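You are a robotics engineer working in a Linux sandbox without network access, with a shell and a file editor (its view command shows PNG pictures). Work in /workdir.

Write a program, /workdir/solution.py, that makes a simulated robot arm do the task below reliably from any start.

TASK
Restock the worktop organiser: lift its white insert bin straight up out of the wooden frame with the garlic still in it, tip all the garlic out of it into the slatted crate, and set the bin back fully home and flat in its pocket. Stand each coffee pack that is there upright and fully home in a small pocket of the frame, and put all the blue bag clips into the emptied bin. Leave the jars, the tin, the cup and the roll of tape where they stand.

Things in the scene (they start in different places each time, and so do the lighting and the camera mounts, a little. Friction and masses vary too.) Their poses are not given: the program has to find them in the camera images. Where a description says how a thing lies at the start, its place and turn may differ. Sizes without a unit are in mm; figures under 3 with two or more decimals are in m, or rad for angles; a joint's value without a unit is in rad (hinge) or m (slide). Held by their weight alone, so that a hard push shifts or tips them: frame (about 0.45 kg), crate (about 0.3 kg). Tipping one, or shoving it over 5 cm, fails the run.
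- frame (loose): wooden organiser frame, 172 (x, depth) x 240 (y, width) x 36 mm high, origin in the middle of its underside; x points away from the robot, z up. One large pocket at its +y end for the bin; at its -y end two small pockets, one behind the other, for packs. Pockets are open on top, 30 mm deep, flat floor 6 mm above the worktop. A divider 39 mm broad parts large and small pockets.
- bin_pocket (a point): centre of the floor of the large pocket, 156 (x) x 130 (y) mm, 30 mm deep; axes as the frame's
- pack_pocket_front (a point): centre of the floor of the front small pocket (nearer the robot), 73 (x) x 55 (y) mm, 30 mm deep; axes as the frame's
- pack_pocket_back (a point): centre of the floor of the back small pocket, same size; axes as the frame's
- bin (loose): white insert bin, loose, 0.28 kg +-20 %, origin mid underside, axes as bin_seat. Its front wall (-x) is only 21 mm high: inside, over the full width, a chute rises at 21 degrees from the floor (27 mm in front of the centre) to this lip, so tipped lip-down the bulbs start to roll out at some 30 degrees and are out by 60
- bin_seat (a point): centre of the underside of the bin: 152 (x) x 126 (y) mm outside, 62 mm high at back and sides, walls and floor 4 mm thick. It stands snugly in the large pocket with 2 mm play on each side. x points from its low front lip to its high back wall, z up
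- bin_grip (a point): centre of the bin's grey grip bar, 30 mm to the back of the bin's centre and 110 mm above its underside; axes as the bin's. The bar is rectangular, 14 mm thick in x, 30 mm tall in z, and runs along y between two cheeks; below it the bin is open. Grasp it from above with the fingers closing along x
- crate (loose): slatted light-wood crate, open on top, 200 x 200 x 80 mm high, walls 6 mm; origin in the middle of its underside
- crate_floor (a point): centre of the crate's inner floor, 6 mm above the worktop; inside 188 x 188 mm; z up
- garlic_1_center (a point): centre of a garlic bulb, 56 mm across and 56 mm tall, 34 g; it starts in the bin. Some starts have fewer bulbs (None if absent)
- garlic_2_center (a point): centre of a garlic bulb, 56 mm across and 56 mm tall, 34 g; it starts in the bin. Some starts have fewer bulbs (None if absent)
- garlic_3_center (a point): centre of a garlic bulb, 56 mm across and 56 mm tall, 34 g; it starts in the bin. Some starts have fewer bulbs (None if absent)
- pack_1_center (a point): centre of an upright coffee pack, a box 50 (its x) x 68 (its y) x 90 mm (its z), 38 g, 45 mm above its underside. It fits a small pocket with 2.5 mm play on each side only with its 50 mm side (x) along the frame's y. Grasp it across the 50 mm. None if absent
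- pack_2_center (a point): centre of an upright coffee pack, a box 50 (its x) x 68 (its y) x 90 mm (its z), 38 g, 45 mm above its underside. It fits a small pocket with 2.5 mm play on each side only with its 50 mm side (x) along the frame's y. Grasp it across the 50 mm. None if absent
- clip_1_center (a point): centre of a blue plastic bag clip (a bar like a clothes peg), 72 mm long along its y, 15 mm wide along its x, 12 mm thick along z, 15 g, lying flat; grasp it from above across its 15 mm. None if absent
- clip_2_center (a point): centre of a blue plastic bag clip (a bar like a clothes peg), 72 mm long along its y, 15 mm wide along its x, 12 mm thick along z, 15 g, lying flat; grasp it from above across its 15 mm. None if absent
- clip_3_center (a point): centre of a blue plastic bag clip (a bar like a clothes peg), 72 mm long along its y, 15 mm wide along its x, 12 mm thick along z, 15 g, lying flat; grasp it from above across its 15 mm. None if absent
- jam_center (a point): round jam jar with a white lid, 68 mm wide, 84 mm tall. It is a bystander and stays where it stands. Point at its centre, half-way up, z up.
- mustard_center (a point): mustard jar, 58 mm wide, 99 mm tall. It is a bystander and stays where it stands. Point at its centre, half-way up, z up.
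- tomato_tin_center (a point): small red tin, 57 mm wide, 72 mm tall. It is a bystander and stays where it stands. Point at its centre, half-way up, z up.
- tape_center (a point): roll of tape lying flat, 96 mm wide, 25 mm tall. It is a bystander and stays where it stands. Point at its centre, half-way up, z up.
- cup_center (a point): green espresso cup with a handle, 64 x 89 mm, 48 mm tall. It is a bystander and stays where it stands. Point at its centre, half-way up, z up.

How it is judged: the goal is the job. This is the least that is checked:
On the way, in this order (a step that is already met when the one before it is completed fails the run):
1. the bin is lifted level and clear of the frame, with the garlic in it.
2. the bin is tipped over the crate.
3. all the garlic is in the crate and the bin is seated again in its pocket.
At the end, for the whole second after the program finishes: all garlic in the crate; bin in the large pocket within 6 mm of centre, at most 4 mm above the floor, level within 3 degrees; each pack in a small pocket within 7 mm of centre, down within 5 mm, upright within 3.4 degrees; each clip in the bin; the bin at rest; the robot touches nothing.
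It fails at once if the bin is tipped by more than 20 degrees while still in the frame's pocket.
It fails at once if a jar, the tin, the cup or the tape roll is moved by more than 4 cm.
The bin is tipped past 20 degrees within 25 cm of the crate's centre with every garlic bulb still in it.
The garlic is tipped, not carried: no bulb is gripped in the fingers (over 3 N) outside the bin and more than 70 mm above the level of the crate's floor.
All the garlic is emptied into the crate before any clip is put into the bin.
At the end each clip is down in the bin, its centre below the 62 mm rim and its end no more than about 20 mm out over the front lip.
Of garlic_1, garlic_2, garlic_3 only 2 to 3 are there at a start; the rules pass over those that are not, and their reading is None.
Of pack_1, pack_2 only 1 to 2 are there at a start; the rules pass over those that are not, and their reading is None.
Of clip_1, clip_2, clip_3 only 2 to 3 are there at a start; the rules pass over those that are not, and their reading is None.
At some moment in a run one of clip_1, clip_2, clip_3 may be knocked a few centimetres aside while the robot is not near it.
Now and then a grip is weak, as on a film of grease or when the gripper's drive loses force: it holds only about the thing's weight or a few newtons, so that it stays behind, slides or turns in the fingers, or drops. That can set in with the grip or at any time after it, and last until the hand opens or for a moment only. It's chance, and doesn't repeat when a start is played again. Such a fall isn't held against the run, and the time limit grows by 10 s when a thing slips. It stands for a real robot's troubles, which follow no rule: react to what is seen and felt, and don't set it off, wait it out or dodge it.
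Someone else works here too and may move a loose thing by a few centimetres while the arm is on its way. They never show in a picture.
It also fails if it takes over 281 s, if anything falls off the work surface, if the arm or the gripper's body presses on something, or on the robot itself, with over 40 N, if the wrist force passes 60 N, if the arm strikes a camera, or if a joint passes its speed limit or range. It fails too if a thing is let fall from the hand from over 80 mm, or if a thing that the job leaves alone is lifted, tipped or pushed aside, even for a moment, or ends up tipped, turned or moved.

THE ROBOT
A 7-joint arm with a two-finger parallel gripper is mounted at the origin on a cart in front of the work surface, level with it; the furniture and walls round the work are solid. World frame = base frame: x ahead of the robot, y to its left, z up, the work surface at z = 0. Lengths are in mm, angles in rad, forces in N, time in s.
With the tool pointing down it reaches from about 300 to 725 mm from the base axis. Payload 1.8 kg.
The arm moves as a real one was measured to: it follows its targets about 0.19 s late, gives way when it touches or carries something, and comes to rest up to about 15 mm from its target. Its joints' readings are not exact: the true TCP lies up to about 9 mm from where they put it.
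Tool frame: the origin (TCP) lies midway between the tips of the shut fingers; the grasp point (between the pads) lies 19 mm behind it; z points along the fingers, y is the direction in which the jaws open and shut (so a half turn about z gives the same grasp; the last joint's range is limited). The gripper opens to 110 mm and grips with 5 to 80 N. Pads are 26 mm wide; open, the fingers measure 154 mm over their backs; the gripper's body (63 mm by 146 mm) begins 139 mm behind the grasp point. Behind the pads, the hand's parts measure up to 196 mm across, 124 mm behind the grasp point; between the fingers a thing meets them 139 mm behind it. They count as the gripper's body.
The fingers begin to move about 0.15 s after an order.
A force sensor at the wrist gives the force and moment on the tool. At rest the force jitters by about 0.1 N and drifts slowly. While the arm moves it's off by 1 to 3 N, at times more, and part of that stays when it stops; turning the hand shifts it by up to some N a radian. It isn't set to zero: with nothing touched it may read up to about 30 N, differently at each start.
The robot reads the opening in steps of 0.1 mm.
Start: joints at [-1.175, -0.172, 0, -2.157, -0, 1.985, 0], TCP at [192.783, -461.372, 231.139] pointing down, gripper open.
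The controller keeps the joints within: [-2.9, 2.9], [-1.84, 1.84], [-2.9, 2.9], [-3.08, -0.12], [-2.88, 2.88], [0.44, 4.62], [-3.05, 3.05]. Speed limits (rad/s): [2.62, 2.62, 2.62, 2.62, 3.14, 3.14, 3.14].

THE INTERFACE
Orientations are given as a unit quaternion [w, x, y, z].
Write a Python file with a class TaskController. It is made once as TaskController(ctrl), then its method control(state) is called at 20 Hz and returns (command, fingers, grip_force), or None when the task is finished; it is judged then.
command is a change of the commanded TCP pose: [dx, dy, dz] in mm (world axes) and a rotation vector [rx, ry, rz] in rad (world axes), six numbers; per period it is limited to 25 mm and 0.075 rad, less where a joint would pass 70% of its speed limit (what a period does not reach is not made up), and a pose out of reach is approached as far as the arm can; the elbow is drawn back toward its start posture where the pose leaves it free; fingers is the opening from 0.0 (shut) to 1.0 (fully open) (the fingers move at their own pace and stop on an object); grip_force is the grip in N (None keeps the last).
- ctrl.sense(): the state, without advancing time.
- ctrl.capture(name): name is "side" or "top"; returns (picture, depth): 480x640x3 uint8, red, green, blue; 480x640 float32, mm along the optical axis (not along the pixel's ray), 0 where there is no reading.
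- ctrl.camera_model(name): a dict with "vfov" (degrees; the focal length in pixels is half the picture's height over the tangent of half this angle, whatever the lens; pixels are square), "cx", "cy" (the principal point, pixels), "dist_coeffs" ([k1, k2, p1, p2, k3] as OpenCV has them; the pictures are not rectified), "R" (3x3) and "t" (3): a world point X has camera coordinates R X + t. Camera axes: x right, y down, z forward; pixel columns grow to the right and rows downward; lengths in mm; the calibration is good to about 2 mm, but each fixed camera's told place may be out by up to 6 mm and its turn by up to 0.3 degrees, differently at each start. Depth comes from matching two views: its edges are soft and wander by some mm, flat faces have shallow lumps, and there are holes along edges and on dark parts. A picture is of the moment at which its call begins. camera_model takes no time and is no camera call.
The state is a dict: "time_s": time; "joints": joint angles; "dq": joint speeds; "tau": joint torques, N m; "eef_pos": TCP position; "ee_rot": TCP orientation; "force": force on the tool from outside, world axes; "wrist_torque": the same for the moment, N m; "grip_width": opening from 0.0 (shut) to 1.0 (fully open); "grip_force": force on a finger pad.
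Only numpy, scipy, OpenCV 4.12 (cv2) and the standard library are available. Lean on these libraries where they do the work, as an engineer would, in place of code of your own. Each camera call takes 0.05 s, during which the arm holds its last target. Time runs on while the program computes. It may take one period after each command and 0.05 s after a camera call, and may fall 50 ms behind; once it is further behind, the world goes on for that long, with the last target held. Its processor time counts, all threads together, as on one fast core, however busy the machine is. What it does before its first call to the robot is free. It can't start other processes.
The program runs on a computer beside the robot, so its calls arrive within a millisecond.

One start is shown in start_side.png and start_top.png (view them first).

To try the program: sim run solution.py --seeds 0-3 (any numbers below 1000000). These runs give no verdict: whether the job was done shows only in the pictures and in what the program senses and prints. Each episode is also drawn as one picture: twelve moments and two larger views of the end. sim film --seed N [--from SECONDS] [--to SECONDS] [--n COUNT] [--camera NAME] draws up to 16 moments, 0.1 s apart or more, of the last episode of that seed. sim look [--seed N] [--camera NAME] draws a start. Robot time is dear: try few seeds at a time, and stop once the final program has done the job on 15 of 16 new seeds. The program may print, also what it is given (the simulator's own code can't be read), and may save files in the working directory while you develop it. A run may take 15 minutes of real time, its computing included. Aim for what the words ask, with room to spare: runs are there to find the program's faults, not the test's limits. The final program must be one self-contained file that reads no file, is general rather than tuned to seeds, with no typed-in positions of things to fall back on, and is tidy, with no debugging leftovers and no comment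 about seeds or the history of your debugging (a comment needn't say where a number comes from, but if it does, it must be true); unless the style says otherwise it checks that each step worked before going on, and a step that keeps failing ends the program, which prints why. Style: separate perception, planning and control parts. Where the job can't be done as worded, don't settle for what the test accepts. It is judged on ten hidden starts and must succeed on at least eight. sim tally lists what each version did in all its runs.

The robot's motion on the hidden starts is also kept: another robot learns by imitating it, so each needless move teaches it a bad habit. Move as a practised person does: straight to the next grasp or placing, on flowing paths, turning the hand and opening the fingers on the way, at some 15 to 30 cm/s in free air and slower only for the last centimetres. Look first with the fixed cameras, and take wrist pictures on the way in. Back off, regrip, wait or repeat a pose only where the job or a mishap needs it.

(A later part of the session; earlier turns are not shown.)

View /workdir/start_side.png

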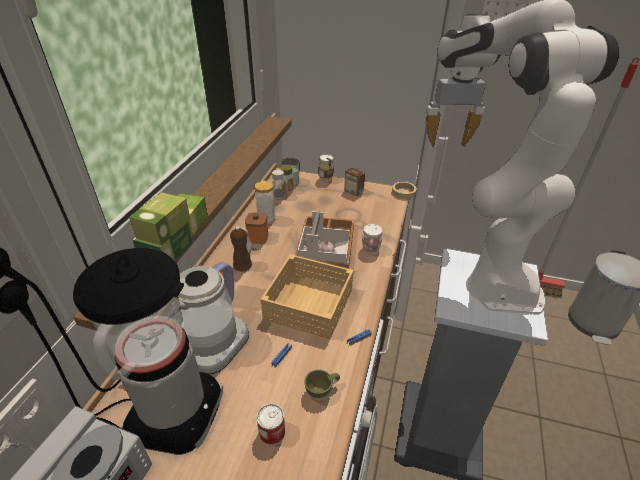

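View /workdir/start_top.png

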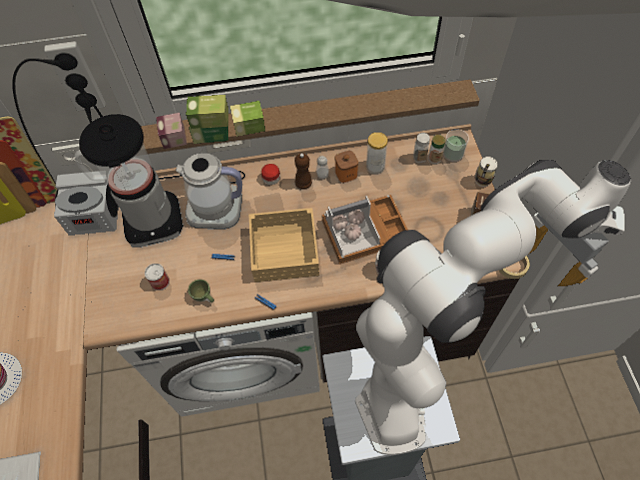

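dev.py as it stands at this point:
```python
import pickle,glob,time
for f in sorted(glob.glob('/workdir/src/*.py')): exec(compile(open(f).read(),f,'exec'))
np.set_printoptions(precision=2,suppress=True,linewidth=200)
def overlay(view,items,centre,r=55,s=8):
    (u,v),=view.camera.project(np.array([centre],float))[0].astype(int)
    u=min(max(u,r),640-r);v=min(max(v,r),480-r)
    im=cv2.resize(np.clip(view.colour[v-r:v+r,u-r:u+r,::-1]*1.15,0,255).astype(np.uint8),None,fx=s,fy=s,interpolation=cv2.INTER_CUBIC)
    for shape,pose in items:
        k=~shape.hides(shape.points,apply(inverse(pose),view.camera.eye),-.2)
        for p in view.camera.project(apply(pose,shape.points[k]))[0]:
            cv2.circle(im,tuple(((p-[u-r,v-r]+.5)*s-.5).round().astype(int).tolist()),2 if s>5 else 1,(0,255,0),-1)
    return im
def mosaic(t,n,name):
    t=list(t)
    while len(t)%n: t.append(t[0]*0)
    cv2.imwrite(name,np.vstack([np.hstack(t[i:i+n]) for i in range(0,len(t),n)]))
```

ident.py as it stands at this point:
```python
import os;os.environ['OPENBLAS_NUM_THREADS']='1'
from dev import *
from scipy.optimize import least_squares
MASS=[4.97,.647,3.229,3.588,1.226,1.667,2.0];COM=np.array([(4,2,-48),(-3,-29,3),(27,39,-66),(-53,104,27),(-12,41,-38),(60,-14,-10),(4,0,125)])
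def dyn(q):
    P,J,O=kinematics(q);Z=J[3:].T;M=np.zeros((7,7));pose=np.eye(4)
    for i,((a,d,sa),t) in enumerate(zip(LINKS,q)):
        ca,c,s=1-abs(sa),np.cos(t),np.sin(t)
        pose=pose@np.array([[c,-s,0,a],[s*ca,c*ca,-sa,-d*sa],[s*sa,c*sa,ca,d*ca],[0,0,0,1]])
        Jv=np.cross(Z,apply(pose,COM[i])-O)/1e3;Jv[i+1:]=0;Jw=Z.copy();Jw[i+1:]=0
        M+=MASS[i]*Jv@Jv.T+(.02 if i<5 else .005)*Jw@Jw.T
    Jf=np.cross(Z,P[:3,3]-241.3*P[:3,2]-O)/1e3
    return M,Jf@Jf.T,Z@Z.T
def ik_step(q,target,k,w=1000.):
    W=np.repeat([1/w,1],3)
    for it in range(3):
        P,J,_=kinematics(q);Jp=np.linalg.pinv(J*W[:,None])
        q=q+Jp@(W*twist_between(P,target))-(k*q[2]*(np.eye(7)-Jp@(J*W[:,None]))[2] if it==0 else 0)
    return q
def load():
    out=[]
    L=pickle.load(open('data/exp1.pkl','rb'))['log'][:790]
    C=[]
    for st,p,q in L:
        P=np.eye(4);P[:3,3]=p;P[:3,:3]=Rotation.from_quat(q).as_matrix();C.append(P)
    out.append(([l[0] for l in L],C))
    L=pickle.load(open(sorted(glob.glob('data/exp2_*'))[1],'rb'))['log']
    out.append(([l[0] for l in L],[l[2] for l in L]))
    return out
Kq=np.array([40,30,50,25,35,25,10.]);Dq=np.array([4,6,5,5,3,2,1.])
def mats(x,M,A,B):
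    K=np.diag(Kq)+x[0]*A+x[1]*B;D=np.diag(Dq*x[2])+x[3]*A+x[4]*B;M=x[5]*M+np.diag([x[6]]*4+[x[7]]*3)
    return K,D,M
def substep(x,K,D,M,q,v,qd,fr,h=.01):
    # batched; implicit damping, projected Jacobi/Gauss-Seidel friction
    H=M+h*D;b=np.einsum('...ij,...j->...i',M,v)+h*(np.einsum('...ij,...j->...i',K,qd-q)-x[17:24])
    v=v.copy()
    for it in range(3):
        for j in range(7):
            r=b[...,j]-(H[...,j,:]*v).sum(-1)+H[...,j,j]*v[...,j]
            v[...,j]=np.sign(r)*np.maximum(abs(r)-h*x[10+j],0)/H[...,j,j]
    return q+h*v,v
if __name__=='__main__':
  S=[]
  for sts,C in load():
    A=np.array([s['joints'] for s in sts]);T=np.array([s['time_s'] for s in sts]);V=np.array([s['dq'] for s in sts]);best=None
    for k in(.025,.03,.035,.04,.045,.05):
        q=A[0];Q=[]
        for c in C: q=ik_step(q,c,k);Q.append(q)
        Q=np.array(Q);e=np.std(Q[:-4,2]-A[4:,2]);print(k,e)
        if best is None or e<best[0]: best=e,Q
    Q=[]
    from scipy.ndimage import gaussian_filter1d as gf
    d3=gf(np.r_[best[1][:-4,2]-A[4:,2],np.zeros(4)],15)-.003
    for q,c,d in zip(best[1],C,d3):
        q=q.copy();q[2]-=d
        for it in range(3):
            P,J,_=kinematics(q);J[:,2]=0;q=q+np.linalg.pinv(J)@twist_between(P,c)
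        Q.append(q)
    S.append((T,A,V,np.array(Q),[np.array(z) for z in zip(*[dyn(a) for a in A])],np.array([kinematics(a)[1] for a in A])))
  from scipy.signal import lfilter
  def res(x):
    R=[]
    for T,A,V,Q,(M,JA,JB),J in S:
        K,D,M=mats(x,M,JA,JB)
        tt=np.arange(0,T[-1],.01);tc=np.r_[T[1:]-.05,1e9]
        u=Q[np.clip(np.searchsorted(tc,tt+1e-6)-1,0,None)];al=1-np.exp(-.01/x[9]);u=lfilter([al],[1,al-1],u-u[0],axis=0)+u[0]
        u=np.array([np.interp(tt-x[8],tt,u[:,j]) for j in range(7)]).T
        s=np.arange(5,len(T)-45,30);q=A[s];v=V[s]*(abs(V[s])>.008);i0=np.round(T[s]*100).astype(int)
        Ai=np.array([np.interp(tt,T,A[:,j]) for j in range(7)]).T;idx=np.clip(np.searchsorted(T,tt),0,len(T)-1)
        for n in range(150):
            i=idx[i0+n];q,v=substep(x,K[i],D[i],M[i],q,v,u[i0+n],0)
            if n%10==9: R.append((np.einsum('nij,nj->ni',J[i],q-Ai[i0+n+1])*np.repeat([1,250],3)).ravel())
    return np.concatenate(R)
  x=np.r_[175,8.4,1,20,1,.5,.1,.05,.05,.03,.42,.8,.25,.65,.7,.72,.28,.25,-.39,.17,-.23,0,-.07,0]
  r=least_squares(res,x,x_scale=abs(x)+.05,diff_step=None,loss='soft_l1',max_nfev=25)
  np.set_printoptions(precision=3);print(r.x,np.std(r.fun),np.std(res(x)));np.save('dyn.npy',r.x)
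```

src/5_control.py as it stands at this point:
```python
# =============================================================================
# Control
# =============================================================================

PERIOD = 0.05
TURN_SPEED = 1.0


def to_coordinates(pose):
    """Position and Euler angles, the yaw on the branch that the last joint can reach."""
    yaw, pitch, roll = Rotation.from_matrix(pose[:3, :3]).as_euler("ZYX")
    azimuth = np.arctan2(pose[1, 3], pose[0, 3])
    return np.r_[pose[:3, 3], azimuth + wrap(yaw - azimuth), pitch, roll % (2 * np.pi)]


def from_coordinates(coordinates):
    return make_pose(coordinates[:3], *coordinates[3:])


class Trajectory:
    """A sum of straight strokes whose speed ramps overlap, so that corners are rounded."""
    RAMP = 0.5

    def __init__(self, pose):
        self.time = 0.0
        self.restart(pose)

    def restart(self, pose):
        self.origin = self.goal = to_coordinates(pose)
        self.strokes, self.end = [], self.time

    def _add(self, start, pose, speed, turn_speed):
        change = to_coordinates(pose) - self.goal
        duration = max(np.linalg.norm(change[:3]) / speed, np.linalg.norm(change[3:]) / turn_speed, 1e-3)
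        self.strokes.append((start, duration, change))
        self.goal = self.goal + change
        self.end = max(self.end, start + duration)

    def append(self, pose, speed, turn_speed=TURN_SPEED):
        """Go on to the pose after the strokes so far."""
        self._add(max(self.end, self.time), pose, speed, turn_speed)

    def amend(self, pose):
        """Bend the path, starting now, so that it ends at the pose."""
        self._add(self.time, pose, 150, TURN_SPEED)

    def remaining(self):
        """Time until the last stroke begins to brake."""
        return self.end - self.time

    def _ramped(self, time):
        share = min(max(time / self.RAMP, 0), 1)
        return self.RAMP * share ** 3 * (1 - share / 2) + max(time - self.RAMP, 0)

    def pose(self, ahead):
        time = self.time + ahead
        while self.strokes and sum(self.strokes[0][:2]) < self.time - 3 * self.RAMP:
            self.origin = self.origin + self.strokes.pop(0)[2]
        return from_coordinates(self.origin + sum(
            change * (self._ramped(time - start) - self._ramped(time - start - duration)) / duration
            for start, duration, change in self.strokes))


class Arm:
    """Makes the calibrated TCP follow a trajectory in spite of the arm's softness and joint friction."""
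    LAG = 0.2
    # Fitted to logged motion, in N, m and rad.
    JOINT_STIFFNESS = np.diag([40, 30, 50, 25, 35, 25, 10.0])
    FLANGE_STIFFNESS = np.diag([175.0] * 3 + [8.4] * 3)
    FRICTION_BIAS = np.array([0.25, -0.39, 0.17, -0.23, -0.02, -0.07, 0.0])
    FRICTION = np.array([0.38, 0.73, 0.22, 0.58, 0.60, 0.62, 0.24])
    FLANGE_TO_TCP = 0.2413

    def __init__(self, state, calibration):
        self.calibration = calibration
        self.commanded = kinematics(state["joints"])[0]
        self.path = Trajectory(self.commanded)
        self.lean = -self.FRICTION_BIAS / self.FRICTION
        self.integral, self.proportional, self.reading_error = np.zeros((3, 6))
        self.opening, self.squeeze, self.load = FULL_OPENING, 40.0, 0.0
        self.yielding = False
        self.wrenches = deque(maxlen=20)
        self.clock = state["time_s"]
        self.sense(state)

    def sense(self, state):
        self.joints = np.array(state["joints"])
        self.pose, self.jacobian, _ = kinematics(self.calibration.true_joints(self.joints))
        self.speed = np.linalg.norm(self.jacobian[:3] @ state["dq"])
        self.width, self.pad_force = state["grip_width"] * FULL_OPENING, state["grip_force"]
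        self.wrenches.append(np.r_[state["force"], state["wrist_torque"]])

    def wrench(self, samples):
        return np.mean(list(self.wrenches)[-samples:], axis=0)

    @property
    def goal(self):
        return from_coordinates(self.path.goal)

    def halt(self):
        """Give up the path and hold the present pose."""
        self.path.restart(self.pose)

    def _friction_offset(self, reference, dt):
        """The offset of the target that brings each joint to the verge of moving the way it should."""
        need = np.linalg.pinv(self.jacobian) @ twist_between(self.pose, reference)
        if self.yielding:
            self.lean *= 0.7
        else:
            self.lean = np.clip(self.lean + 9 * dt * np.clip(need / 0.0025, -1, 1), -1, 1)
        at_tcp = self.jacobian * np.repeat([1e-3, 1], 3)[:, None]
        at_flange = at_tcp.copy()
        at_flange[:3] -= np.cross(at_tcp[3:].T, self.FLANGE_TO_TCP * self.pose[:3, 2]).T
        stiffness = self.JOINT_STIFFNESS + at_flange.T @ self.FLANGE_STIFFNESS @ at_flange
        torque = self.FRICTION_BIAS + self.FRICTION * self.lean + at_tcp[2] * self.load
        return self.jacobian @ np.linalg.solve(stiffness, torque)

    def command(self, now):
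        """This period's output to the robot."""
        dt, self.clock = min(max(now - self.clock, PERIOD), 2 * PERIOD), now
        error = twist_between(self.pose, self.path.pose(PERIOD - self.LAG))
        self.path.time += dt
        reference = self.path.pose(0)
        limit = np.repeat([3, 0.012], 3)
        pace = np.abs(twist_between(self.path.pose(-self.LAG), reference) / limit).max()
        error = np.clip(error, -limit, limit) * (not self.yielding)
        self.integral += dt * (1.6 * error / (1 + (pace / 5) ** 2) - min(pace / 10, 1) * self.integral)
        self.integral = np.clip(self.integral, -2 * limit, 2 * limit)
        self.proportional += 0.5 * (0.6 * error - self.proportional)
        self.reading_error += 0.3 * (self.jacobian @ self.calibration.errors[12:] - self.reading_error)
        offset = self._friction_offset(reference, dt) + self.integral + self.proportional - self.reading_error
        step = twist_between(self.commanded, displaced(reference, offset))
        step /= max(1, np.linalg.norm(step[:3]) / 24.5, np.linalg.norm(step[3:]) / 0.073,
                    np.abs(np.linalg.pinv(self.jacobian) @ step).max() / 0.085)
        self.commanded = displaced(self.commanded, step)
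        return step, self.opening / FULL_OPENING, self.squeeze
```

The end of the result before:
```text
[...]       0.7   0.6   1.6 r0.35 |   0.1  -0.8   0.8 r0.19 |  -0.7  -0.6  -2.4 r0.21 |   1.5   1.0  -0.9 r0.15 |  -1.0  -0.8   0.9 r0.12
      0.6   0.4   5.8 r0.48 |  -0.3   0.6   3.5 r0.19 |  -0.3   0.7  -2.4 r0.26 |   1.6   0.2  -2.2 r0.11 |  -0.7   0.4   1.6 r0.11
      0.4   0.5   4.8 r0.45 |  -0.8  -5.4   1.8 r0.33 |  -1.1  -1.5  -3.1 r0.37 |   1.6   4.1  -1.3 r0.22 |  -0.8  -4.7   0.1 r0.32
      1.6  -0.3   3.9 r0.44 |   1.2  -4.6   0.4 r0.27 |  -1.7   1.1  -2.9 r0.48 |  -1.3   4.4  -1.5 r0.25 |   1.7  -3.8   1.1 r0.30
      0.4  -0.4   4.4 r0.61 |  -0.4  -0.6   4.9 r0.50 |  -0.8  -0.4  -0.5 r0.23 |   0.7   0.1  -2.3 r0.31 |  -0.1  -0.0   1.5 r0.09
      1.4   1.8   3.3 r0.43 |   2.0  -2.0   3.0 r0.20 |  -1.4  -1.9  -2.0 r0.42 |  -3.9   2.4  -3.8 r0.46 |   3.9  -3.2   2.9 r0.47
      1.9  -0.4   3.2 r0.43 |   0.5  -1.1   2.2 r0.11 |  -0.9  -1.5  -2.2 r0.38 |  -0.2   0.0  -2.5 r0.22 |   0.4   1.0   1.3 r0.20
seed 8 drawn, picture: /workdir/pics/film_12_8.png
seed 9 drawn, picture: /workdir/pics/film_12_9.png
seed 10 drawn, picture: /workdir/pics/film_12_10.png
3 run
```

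```bash
cd /workdir; cat > id2.py <<'E'
from ident import *
np.set_printoptions(precision=4)
for sts,C in load():
    A=np.array([s['joints'] for s in sts]);X=[];Y=[]
    for i in range(3,len(A)-1):
        n=np.linalg.svd(kinematics((A[i]+A[i+1])/2)[1])[2][-1];n*=np.sign(n[2])
        X.append(n*(A[0]-A[i-3]));Y.append(n@(A[i+1]-A[i]))
    X=ndimage.gaussian_filter1d(np.array(X),10,axis=0);Y=ndimage.gaussian_filter1d(np.array(Y),10)
    c=np.linalg.lstsq(X,Y,rcond=None)[0];print(c,np.std(Y-X@c),np.std(Y))
E
python3 id2.py
python3 - <<'E'
s=open('/workdir/ident.py').read()
s=s.replace("q=q.copy();q[2]-=d","q=q.copy()").replace("(.025,.03,.035,.04,.045,.05)","(.033,.034,.035,.036,.037,.038)")
s=s.replace("q=A[s];v=","q=A[s]+NS(A[s],Q[s-3]);v=").replace("  from scipy.signal","""  def NS(a,b):
    n=np.array([np.linalg.svd(kinematics(z)[1])[2][-1] for z in a]);return n*(n*(b-a)).sum(1)[:,None]
  from scipy.signal""")
s=s.replace("r=least_squares(res,x,x_scale=abs(x)+.05,diff_step=None,loss='soft_l1',max_nfev=25)","""x=np.r_[400,15,1.15,37,2,1,.08,.03,.045,.002,.5,1.1,.4,.85,.87,.77,.37,.25,-.59,.2,-.27,0,-.1,0];x0=x.copy();w=np.zeros(24);w[[0,1,3,4]]=100;w[9]=1e6;w[[12,19]]=30
  r=least_squares(lambda x:np.r_[res(x),w*(x-x0)],x,x_scale=abs(x)+.05,loss='soft_l1',max_nfev=25)""")
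open('/workdir/ident.py','w').write(s)
E
python3 ident.py 2>&1 | tail -14
```

```text
[ 0.     -0.0002  0.0352  2.0643 -0.2564 -0.5934  0.0014] 0.0003906323529172142 0.0016296411993387066
[-0.0002  0.1399  0.0333 -2.7675 -0.0928  0.6269  0.0005] 0.00037827482913246077 0.0015838856282154594
0.033 0.005557448893583292
0.034 0.005414317668594889
0.035 0.005760180072101358
0.036 0.006464379423221621
0.037 0.007384611493086812
0.038 0.008418889371606456
0.033 0.009444120257586815
0.034 0.0087118697570288
0.035 0.008124280181240286
0.036 0.007694015141911943
0.037 0.007429623336556268
0.038 0.0073321116566490395
[400.     14.999   1.122  37.      2.007   0.98    0.052  -0.019   0.051   0.002   0.495   1.12    0.738   0.861   0.88    0.766   0.372   0.078  -0.604   0.374  -0.272  -0.002  -0.112   0.003] 1.6064286911699128 1.8299335421106795
```

```bash
cd /workdir; python3 - <<'E'
s=open('src/5_control.py').read()
a=s.index("    def _friction_offset");
s=s[:a]+'''    def _friction_offset(self, advance, error, dt):
        """The offset of the target that brings each joint to the verge of moving the way it should."""
        to_joints = np.linalg.pinv(self.jacobian)
        behind = to_joints @ error
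        behind -= np.clip(behind, -G[0], G[0])
        self.lean += np.clip(to_joints @ advance / G[1] + G[2] * dt * np.clip(behind / G[3], -1, 1), -0.7, 0.7)
        self.lean = np.clip(self.lean, -G[4], G[4]) * (0.6 if self.yielding else 1)
        at_tcp = self.jacobian * np.repeat([1e-3, 1], 3)[:, None]
        at_flange = at_tcp.copy()
        at_flange[:3] -= np.cross(at_tcp[3:].T, self.FLANGE_TO_TCP * self.pose[:3, 2]).T
        stiffness = self.JOINT_STIFFNESS + at_flange.T @ self.FLANGE_STIFFNESS @ at_flange
        torque = self.FRICTION_BIAS + self.FRICTION * self.lean + at_tcp[2] * self.load
        return self.jacobian @ np.linalg.solve(stiffness, torque)

    def command(self, now):
        """This period's output to the robot."""
        dt, self.clock = min(max(now - self.clock, PERIOD), 2 * PERIOD), now
        expected = self.path.pose(PERIOD - self.LAG)
        self.path.time += dt
        reference = self.path.pose(0)
        advance = twist_between(self.path.pose(-dt), reference)
        error = twist_between(self.pose, expected) * (not self.yielding)
        limit = np.repeat([3, 0.012], 3)
        pace = np.abs(twist_between(expected, reference) / limit).max()
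        self.integral += dt * (G[5] * np.clip(error, -limit, limit) / (1 + (pace / G[6]) ** 2) - G[7] * self.integral)
        self.integral = np.clip(self.integral, -2 * limit, 2 * limit)
        self.reading_error += 0.3 * (self.jacobian @ self.calibration.errors[12:] - self.reading_error)
        offset = self._friction_offset(advance, error, dt) + self.integral + G[8]*np.clip(error, -limit, limit) - self.reading_error
        step = twist_between(self.commanded, displaced(reference, offset))
        step /= max(1, np.linalg.norm(step[:3]) / 24.5, np.linalg.norm(step[3:]) / 0.073,
                    np.abs(np.linalg.pinv(self.jacobian) @ step).max() / 0.085)
        self.commanded = displaced(self.commanded, step)
        return step, self.opening / FULL_OPENING, self.squeeze


'''
s=s.replace("[175.0] * 3 + [8.4] * 3","[400.0] * 3 + [15.0] * 3").replace("[0.25, -0.39, 0.17, -0.23, -0.02, -0.07, 0.0]","[0.08, -0.60, 0.37, -0.27, 0.0, -0.11, 0.0]").replace("[0.38, 0.73, 0.22, 0.58, 0.60, 0.62, 0.24]","[0.50, 1.12, 0.74, 0.86, 0.88, 0.77, 0.37]")
s=s.replace("self.integral, self.proportional, self.reading_error = np.zeros((3, 6))","self.integral, self.reading_error = np.zeros((2, 6))").replace("LAG = 0.2","LAG = 0.19")
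open('src/5_control.py','w').write(s)
E
cat > tune.py <<'E'
from ident import *
import dev,sys
from multiprocessing import Pool
X=np.load('dyn.npy');X[7]=.01;X[6]=.08
def episode(G,seed,verbose=False):
    dev.G=G;rng=np.random.default_rng(seed);x=X.copy();x[10:17]*=rng.uniform(.9,1.1,7);x[17:24]+=rng.normal(0,.04,7)
    q=np.array([-.5,-.172,0,-2.157,0,1.985,0]);v=q*0;qc=q.copy();t=0;prev=qc
    st=lambda:dict(time_s=t,joints=q,dq=v,grip_width=1,grip_force=0,force=np.zeros(3),wrist_torque=np.zeros(3))
    a=Arm(st(),Calibration([]));E=[];S=[]
    def rec(z=1): E.append(twist_between(a.pose,a.goal)*[1,1,z*.6,100,100,100])
    def run():
        for i in range(3):
            P=make_pose((rng.uniform(400,630),rng.uniform(-250,200),180),rng.uniform(-.7,.7),0,np.pi)
            a.path.append(P,250);a.path.append(raised(P,-80),120)
            while a.path.remaining()>-.3: yield
            for k in range(16):
                yield;rec(k>7)
            if i==1:
                a.path.amend(displaced(a.goal,np.r_[rng.normal(0,2.5,2),0,0,0,0]))
                for k in range(24):
                    yield
                    if k>14: rec()
            a.path.append(raised(a.goal,-35),40)
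            for k in range(16):
                yield;rec(0)
    for _ in run():
        S.append(a.command(t)[0]);prev=qc;qc=ik_step(qc,a.commanded,.035);K,D,M=mats(x,*dyn(q))
        for n in range(5): q,v=substep(x,K,D,M,q,v,prev,0)
        t+=.05;a.sense(st())
    E=np.array(E);r=np.sqrt((np.diff(np.array(S)[:,:3],2,axis=0)**2).mean())
    if verbose: print(np.sqrt((E**2).mean(0)),abs(E).max(0),r)
    return np.sqrt((E**2).sum(1).mean())+.25*r
def cost(l): return np.mean([episode(np.exp(l),s) for s in range(4)])
if __name__=='__main__':
    m=np.log([.0003,.002,3,.003,.9,1,6,.3,.1]);sd=np.array([.7,.7,.6,.5,.12,.6,.6,.7,.8]);rng=np.random.default_rng(0)
    with Pool(4) as p:
        for g in range(10):
            P=m+sd*rng.normal(size=(24,9));c=np.array(p.map(cost,P));el=P[np.argsort(c)[:6]];m=el.mean(0);sd=.6*sd+.4*el.std(0);print(c.min(),np.median(c),np.exp(m).round(5).tolist())
    for s in range(10,15): episode(np.exp(m),s,True)
E
time python3 tune.py
```

```text
0.9075089365035376 1.1517447673975474 [0.00021, 0.0025, 6.02575, 0.00381, 0.89194, 0.96822, 4.36511, 0.31011, 0.16303]
0.8927563780126863 1.0818514336088536 [0.00021, 0.00255, 5.58329, 0.00373, 0.89149, 0.87881, 3.22239, 0.34914, 0.26864]
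0.8283910983504214 1.0008652723972256 [0.0002, 0.00283, 7.02117, 0.00397, 0.89554, 0.98411, 3.17928, 0.36841, 0.48736]
0.8307565385362896 0.9054588578074414 [0.00016, 0.00314, 6.54513, 0.00352, 0.89427, 1.05716, 3.89026, 0.26025, 0.65682]
0.8368548236013851 0.9130330734311477 [0.00015, 0.00334, 6.64248, 0.00355, 0.88607, 0.86698, 3.6002, 0.24428, 0.56995]
0.8208769672777325 0.8757242824687993 [0.00016, 0.00362, 6.53509, 0.00388, 0.92634, 0.78208, 3.76506, 0.38096, 0.57446]
0.8245627241305038 0.8853435464374628 [0.00019, 0.00428, 6.68085, 0.004, 0.9356, 0.68126, 4.33778, 0.3087, 0.52598]
0.8208538825845618 0.8519347875554246 [0.00015, 0.00429, 6.33472, 0.0036, 0.94443, 0.72587, 4.17634, 0.24779, 0.53881]
0.8206694456949162 0.8463801017819705 [0.00016, 0.00451, 6.11451, 0.00324, 0.94539, 0.65042, 3.88433, 0.23265, 0.53477]
0.8114566435325928 0.8429149368447405 [0.00016, 0.00455, 5.9741, 0.00313, 0.95461, 0.67288, 4.1209, 0.29304, 0.56362]
[0.35 0.63 0.28 0.15 0.13 0.09] [0.92 1.63 1.08 0.47 0.22 0.24] 0.6130588145947715
[0.59 0.46 0.24 0.14 0.17 0.08] [1.58 1.17 0.72 0.4  0.44 0.24] 0.6454572273149422
[0.4  0.39 0.3  0.09 0.16 0.09] [0.73 1.12 0.86 0.25 0.35 0.27] 0.5764035317113484
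[0.52 0.52 0.25 0.14 0.15 0.12] [1.11 1.44 0.89 0.37 0.34 0.37] 0.6048897523741145
[0.44 0.39 0.24 0.09 0.15 0.16] [1.23 1.1  0.74 0.3  0.33 0.31] 0.6673702349869345

real	2m36.155s
user	10m2.977s
sys	0m0.205s
```

```bash
cd /workdir; python3 - <<'E'
s=open('src/5_control.py').read()
s=s.replace("""        behind = to_joints @ error
        behind -= np.clip(behind, -G[0], G[0])
        self.lean += np.clip(to_joints @ advance / G[1] + G[2] * dt * np.clip(behind / G[3], -1, 1), -0.7, 0.7)
""","""        behind = np.clip(to_joints @ error / 0.004, -1, 1)
        self.lean += np.clip(to_joints @ advance / 0.004 + 6 * dt * behind, -0.7, 0.7)
""")
for k,v in {4:.93,5:.7,6:4,7:.3}.items(): s=s.replace('G[%d]'%k,str(v))
s=s.replace("""        self.integral += dt * (0.7 * np.clip(error, -limit, limit)""","""        bounded = np.clip(error, -limit, limit)
        self.integral += dt * (0.7 * bounded""").replace("G[8]*np.clip(error, -limit, limit)","0.35 * bounded")
open('src/5_control.py','w').write(s)
E
cat src/[125]*.py exp2_tail.py > exp2.py; sim run exp2.py --seeds 11
cat > handfit.py <<'E'
import os;os.environ['OPENBLAS_NUM_THREADS']='1'
from dev import *
import dev
names='bx by bz0 bz1 pad0 pad1 tip back w0 w1 w2 w3'.split()
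def hs(opening,p):
    bx,by,z0,z1,p0,p1,tp,bk,w0,w1,w2,w3=p
    edges = chain((-bx, -by, z0), (bx, -by, z0), (bx, by, z0), (-bx, by, z0), (-bx, -by, z0))
    solids = [box((-bx, bx), (-by, by), (z1, z0))]
    for s in -1, 1:
        pad,pad1, tip, back = (s * (opening / 2 + t) for t in (p0,p1, tp, bk))
        edges += chain((-bx, by * s, z0), (-bx, by * s, z1), (bx, by * s, z1), (bx, by * s, z0))
        for side in -1, 1:
            edges += [Edge((w0 * side, pad, 0), (w1 * side, pad1, -110)), Edge((w3 * side, tip, 0), (w2 * side, back, -80))]
        solids.append(np.vstack([box((-w0, w0), (pad,), (0,)),box((-w3, w3), (tip,), (0,)), box((-w2, w2), (back,), (-80,)),box((-w1, w1), (pad1,), (-110,)),box((-w2, w2), (back,), (-110,))]))
        solids.append(box((-17, 17), (pad, pad + 43 * s), (z0, -110)))
    return edges,solids
p=np.array([25,73,-160,-231,0,0,3,36,7,13,12,7.])
D=[pickle.load(open(f,'rb')) for f in sorted(glob.glob('data/exp2_*'))]
runs=[]
for d in D:
    cams=[Camera(n,i,d['m'][n]) for i,n in enumerate(('side','top'))];cal=Calibration(cams)
    V=[(View(cams[n=='top'],*im,st['joints'],st['grip_width']*110),st) for n,st,im in d['shots']]
    def table(v):
        P,h=v.cloud((330,-480,-20),(740,520,20));P=P[(h[:,0]>8)&(h[:,0]<18)&(h[:,1]>60)&(h[:,1]<125)][::15]
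        return Rows(v.camera,P,np.tile(-UP/8,(len(P),1))*-1,P[:,2]/8,np.full(len(P),64/len(P)*2))
    for v,st in V[:2]: cal.absorb([table(v)],np.eye(4),[1e-6]*6)
    for v,st in V:
        P=cal.hand_pose(v.joints)
        if v.camera.index: continue
        P2,sc=search_pose([(v,[])],v.hand_shape,P,twist_grid((12,9),(12,9),(12,9),FIXED,FIXED,FIXED))
        r=EdgeScan(v,v.hand_shape,P2,[],2).rows();r=r._replace(residuals=r.residuals+r.gradients@(P2-P)[:3,3])
        cal.absorb([r],P,[1,1,1,.003,.003,.003],v.joints)
    runs.append((cams,cal,V))
n=len(p)
for it in range(6):
    JJ=[];RR=[];WW=[];pri=np.zeros(n+19*len(runs));pull=pri.copy();pri[:n]=.3
    for k,(cams,cal,V) in enumerate(runs):
        o=n+19*k;pri[o:o+19]=1/np.square(cal.CAMERA_SPREAD*2+cal.JOINT_SPREAD);pull[o:o+19]=-pri[o:o+19]*cal.errors
        for m,(v,st) in enumerate(V):
            c=o+6*v.camera.index
            if m<8:
                r=table(v);J=np.zeros((len(r.points),len(pri)));J[:,c:c+6]=-twist_jacobian(r.points,r.gradients,v.camera.eye);JJ.append(J);RR.append(r.residuals);WW.append(r.weights)
            if abs(st['dq']).max()>.05: continue
            w=st['grip_width']*110;e,so=hs(w,p);sh=Shape(e,so,4);P=cal.hand_pose(v.joints)
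            r=EdgeScan(v,sh,P,[],2.5).rows()
            if not len(r.points): continue
            L=apply(inverse(P),r.points);idx=cKDTree(sh.points).query(L)[1];ed=sh.edge[idx]
            A=np.array([x[0] for x in e],float);B=np.array([x[1] for x in e],float);u=(np.linalg.norm(L-A[ed],axis=1)/np.linalg.norm(B-A,axis=1)[ed])[:,None]
            J=np.zeros((len(L),len(pri)))
            for j in range(n):
                e2=hs(w,p+np.eye(n)[j])[0];dA=np.array([x[0] for x in e2])-A;dB=np.array([x[1] for x in e2])-B
                J[:,j]=(((1-u)*dA[ed]+u*dB[ed])@P[:3,:3].T*r.gradients).sum(1)
            J[:,c:c+6]=-twist_jacobian(r.points,r.gradients,v.camera.eye)
            J[:,o+12:o+19]=twist_jacobian(r.points,r.gradients,P[:3,3])@kinematics(v.joints)[1]
            JJ.append(J);RR.append(r.residuals);WW.append(r.weights)
    R=np.concatenate(RR);s,I=robust_solve(np.vstack(JJ),R,np.concatenate(WW),np.diag(pri),pull);p+=s[:n]
    for k,(cams,cal,V) in enumerate(runs):
        cal.errors+=s[n+19*k:n+19*k+19]
        for c in cams:c.correct(cal.errors[6*c.index:][:6])
    print(p,np.median(abs(R)))
print(np.sqrt(np.diag(np.linalg.inv(I)))[:n+19]*np.r_[np.ones(n),[1,1,1,1e3,1e3,1e3]*2,[1e3]*7])
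t=[]
for cams,cal,V in runs:
    print(cal.errors*np.r_[[1,1,1,1e3,1e3,1e3]*2,[1e3]*7])
    out=[]
    for v,st in V:
        if v.camera.index: continue
        sh=Shape(*hs(st['grip_width']*110,p),4);P=cal.hand_pose(v.joints);f=refine_pose([(v,[])],sh,P,[2,2,2,1e-4,1e-4,1e-4])
        # depth on the body's faces
        Q,h=v.cloud(apply(P,[0,0,-195])-90,apply(P,[0,0,-195])+90);L=apply(inverse(P),Q);k=(abs(L[:,1])<55)&(abs(L[:,2]+195)<22)&(abs(abs(L[:,0])-25)<12)
        out.append((twist_between(P,f.pose)[:3],f[1:],(kinematics(v.joints)[1][:3]@st['dq']).round(),k.sum(),np.median(abs(L[k,0])) if k.sum() else 0,(P-kinematics(v.joints)[0])[:3,3]))
        if cal is runs[0][1]: t.append(overlay(v,[(sh,P)],apply(P,[0,0,-120]),50,6))
    if cal is runs[0][1] or cal is runs[1][1]:
        for o in out: print('   ',*o)
mosaic(t[2::2],3,'a.png')
E
python3 handfit.py
```

View /workdir/a.png

```text
seed 11: ran (35.48 s, 0.12 s of it while the program computed)
  peaks (forces smoothed over 0.04 s; joint_speed as a share of its limit): {'wrist_N': 1.75, 'joint_speed': 0.43}; upsets: ['clip_2 knocked at 24.0 s']
  printed:
      1.3   0.2   2.0 r0.36 |  -0.4  -1.5   2.5 r0.23 |  -0.3  -0.2  -0.3 r0.15 |   0.6   1.2  -1.3 r0.23 |  -0.2  -0.3  -0.2 r0.13
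     -0.4  -0.8   2.2 r0.37 |  -0.5  -1.9   3.2 r0.31 |  -0.9  -0.1   0.1 r0.13 |  -0.1   1.2  -1.5 r0.25 |   0.1  -0.5  -0.3 r0.10
      0.0  -0.1   0.9 r0.21 |  -0.0  -0.7   2.2 r0.16 |  -0.3   0.3  -0.2 r0.11 |  -0.2   0.9  -1.0 r0.17 |  -0.2  -0.6  -0.4 r0.09
      0.5  -0.7   3.5 r0.31 |   0.5  -0.5   3.4 r0.25 |  -0.4  -0.1  -0.1 r0.11 |  -0.6   0.2  -1.3 r0.21 |   0.5  -0.0  -0.8 r0.03
      0.0   0.6   3.0 r0.27 |  -0.1  -0.7   2.6 r0.21 |  -1.0  -0.8  -0.6 r0.17 |  -0.8   0.5  -1.1 r0.23 |   0.1   0.1  -0.3 r0.13
      0.3   0.3   2.7 r0.26 |   0.6  -0.9   2.5 r0.21 |  -0.6   0.0  -0.4 r0.21 |  -1.1   1.3  -1.0 r0.32 |  -0.0  -0.6  -0.8 r0.13
      0.2   0.5   2.7 r0.38 |   0.4   0.5   3.7 r0.39 |  -0.9   0.2   0.2 r0.12 |  -0.1   0.4  -1.4 r0.19 |   0.9   0.6   0.7 r0.12
     -0.3   0.7   1.6 r0.23 |   0.5  -0.5   2.8 r0.22 |  -0.3  -1.0   0.4 r0.10 |  -1.2  -0.8  -1.3 r0.29 |  -0.0  -0.0  -0.5 r0.09
      0.0   1.4   2.1 r0.33 |   0.3   0.3   3.0 r0.24 |  -0.4  -0.2   0.3 r0.05 |  -0.8  -0.4  -1.2 r0.20 |   0.1   0.0  -0.3 r0.08
seed 11 drawn, picture: /workdir/pics/film_13_11.png
1 run
[  23.53   72.63 -159.13 -229.08   -1.27    0.52    5.45   37.83    9.76   14.35   13.25   11.72] 0.2412400455143313
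[  23.35   72.63 -158.12 -227.98   -0.85    0.53    5.57   38.53   11.28   14.14   12.62   13.22] 0.21708213081291206
[  23.23   72.77 -157.63 -227.35   -0.3     0.44    5.49   38.92   12.29   13.76   12.34   13.3 ] 0.214126288533663
[  23.18   72.85 -157.44 -227.12    0.      0.36    5.53   39.06   12.81   13.61   12.33   13.28] 0.21203976275327818
[  23.15   72.88 -157.33 -227.02    0.23    0.28    5.58   39.12   13.21   13.46   12.32   13.26] 0.21179338678410886
[  23.15   72.87 -157.26 -226.95    0.48    0.21    5.63   39.14   13.63   13.36   12.32   13.28] 0.21130020743579792
[0.18 0.11 0.77 0.76 0.26 0.26 0.46 0.46 0.39 0.44 0.43 0.4  2.03 1.   0.93 0.78 1.38 1.77 1.94 2.16 1.41 1.23 1.45 1.83 3.29 1.96 3.13 2.05 1.86 2.83 2.81]
[-3.88  1.72 -5.58  0.11  3.   -3.95  4.98  0.35 -2.12 -0.27 -1.17  0.98  1.62  5.51 -0.48 -6.83 14.43 -1.75 -2.66]
    [0.16 0.13 0.29] (224, 264) [-0.  0. -0.] 426 32.92624370117241 [ 2.73  5.59 -6.08]
    [ 0.   -0.1   0.93] (209, 264) [247. 107.  12.] 443 31.79556279687978 [ 2.    5.87 -6.12]
    [-0.21  0.03 -0.03] (234, 264) [-2. -2. -3.] 429 32.69913972708025 [-0.47  6.48 -6.24]
    [ 0.09 -0.13  0.29] (197, 226) [ 11. 114.  -1.] 191 25.614002732561516 [-0.72  6.15 -6.03]
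    [ 0.3   0.06 -0.04] (173, 223) [-3.  1. -8.] 87 25.846313396286405 [-2.6   5.78 -5.74]
    [ 0.47  0.55 -0.86] (130, 187) [163. -48.  77.] 8 27.11843543567386 [-1.56  5.93 -6.09]
    [-0.03 -0.   -0.39] (196, 252) [-1. -1. -1.] 228 26.753328004175444 [-2.35  6.2  -6.88]
    [0.09 0.22 0.12] (213, 264) [-35.  76.  12.] 491 30.954020258465277 [-2.02  6.05 -6.74]
    [-0.17 -0.34  0.42] (213, 264) [-2. -0. -6.] 495 30.51451889844239 [-3.44  5.48 -6.44]
    [-0.15 -0.21 -0.23] (170, 258) [-2. 99. -0.] 469 27.352329073397584 [-3.43  5.3  -6.43]
    [ 0.31 -0.1  -0.  ] (181, 220) [ 0. -1. -0.] 147 25.816915551818283 [-4.78  4.36 -6.32]
    [-0.32 -1.    0.64] (191, 232) [  9. 130.   1.] 399 27.130426800611133 [-4.91  4.08 -6.55]
    [-0.27 -0.3   0.54] (207, 251) [ 1. -4. -1.] 635 27.640389225772225 [-5.96  2.89 -6.64]
    [ 0.12 -0.39  0.8 ] (129, 236) [-227. -124.   -9.] 781 28.093162245841754 [-5.25  3.49 -6.41]
    [-0.03  0.02 -0.66] (202, 264) [-2. -2. -5.] 600 29.118975390824126 [-5.74  2.71 -5.35]
    [-0.39 -1.35  1.21] (207, 251) [ 27. 127. -21.] 743 28.539486601852445 [-5.73  2.07 -5.76]
    [0.14 0.18 0.39] (196, 215) [ 1. -3. -0.] 269 27.182703775469918 [-6.59  0.15 -5.91]
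    [-0.71 -0.09 -0.12] (150, 185) [ 74. -84.   7.] 29 25.574738361471248 [-6.01  1.92 -6.15]
    [ 0.2  -0.26 -0.08] (194, 260) [-1.  0.  0.] 483 27.56969014838944 [-6.18  1.88 -6.14]
[-0.92  2.26  6.27 -4.09 -1.68 -3.82 -2.53  0.48  2.43 -1.31  3.92  1.89  1.38  2.28 -0.68 -3.75 16.18 -3.8  -2.15]
    [ 0.11  0.04 -0.23] (208, 264) [-0.  0. -0.] 434 26.77785381302388 [ 3.36  4.82 -3.2 ]
    [ 0.15 -0.15  0.76] (205, 264) [251. 106.  14.] 435 26.27363916730144 [ 2.7   5.21 -3.23]
    [ 0.04  0.1  -0.56] (225, 264) [-17. -34.  12.] 426 26.10561746919197 [ 0.55  5.69 -3.26]
    [ 0.13 -0.25  0.75] (141, 225) [ 10. 119.  -1.] 183 25.613139532015794 [ 0.22  5.91 -3.19]
    [ 0.77 -0.22  1.04] (147, 223) [ -4. -26.   7.] 99 25.432112835160297 [-1.28  5.39 -3.05]
    [ 0.38 -0.09  0.65] (139, 183) [156. -52.  75.] 15 27.320896293660383 [-0.61  5.82 -3.23]
    [0.1  0.2  0.15] (179, 254) [ 6. -2.  7.] 242 29.17497897274319 [-1.22  5.88 -3.55]
    [ 0.38  0.1  -0.2 ] (194, 264) [-40.  78.  16.] 506 26.02371880947848 [-1.18  6.03 -3.48]
    [-0.03  0.04 -0.28] (213, 264) [ 7. -1.  7.] 495 26.924316554669517 [-2.15  5.31 -3.36]
    [0.29 0.08 0.35] (172, 262) [ -4. 101.   2.] 468 25.92350242836011 [-2.55  5.46 -3.35]
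    [ 0.11 -0.08  0.38] (125, 219) [  8. -30.   4.] 150 25.305321071356786 [-3.51  4.5  -3.31]
    [0.92 0.36 0.45] (154, 241) [  4. 131.   1.] 430 26.675663281785035 [-4.12  4.47 -3.4 ]
    [ 0.36  0.35 -0.07] (176, 252) [ 24. -35.  14.] 660 26.004792391964415 [-4.85  3.39 -3.44]
    [0.54 0.62 0.59] (152, 232) [-223. -109.  -21.] 799 26.570966887790235 [-4.52  4.05 -3.32]
    [-0.08 -0.15  0.53] (201, 264) [7. 3. 6.] 593 25.479076357575266 [-4.52  3.3  -2.9 ]
    [ 0.   -0.17  0.7 ] (179, 249) [ 25. 131. -14.] 740 25.81895961309229 [-4.93  2.86 -3.06]
    [0.4  0.09 0.32] (130, 215) [ 28. -22.  10.] 284 24.594169906460195 [-5.37  1.07 -3.08]
    [-0.45 -0.19  0.13] (127, 193) [ 80. -81.   3.] 26 24.27235500742279 [-5.16  2.64 -3.22]
    [ 0.16 -0.14 -0.16] (178, 259) [10.  3. 10.] 476 24.798950704465227 [-4.92  2.6  -3.21]
[-1.12 -0.75  2.73 -1.81 -1.33 -1.34  1.07  0.68  0.91 -2.83  0.9   1.03 -0.3   1.27 -1.24 -5.06 16.28 -4.29 -2.48]
[ 1.12  5.69 -1.19  3.93 -1.37  0.27  1.65  2.53 -0.61 -0.33  1.03  0.49  0.31  2.93 -1.88 -3.33 14.98 -4.46 -2.98]
```

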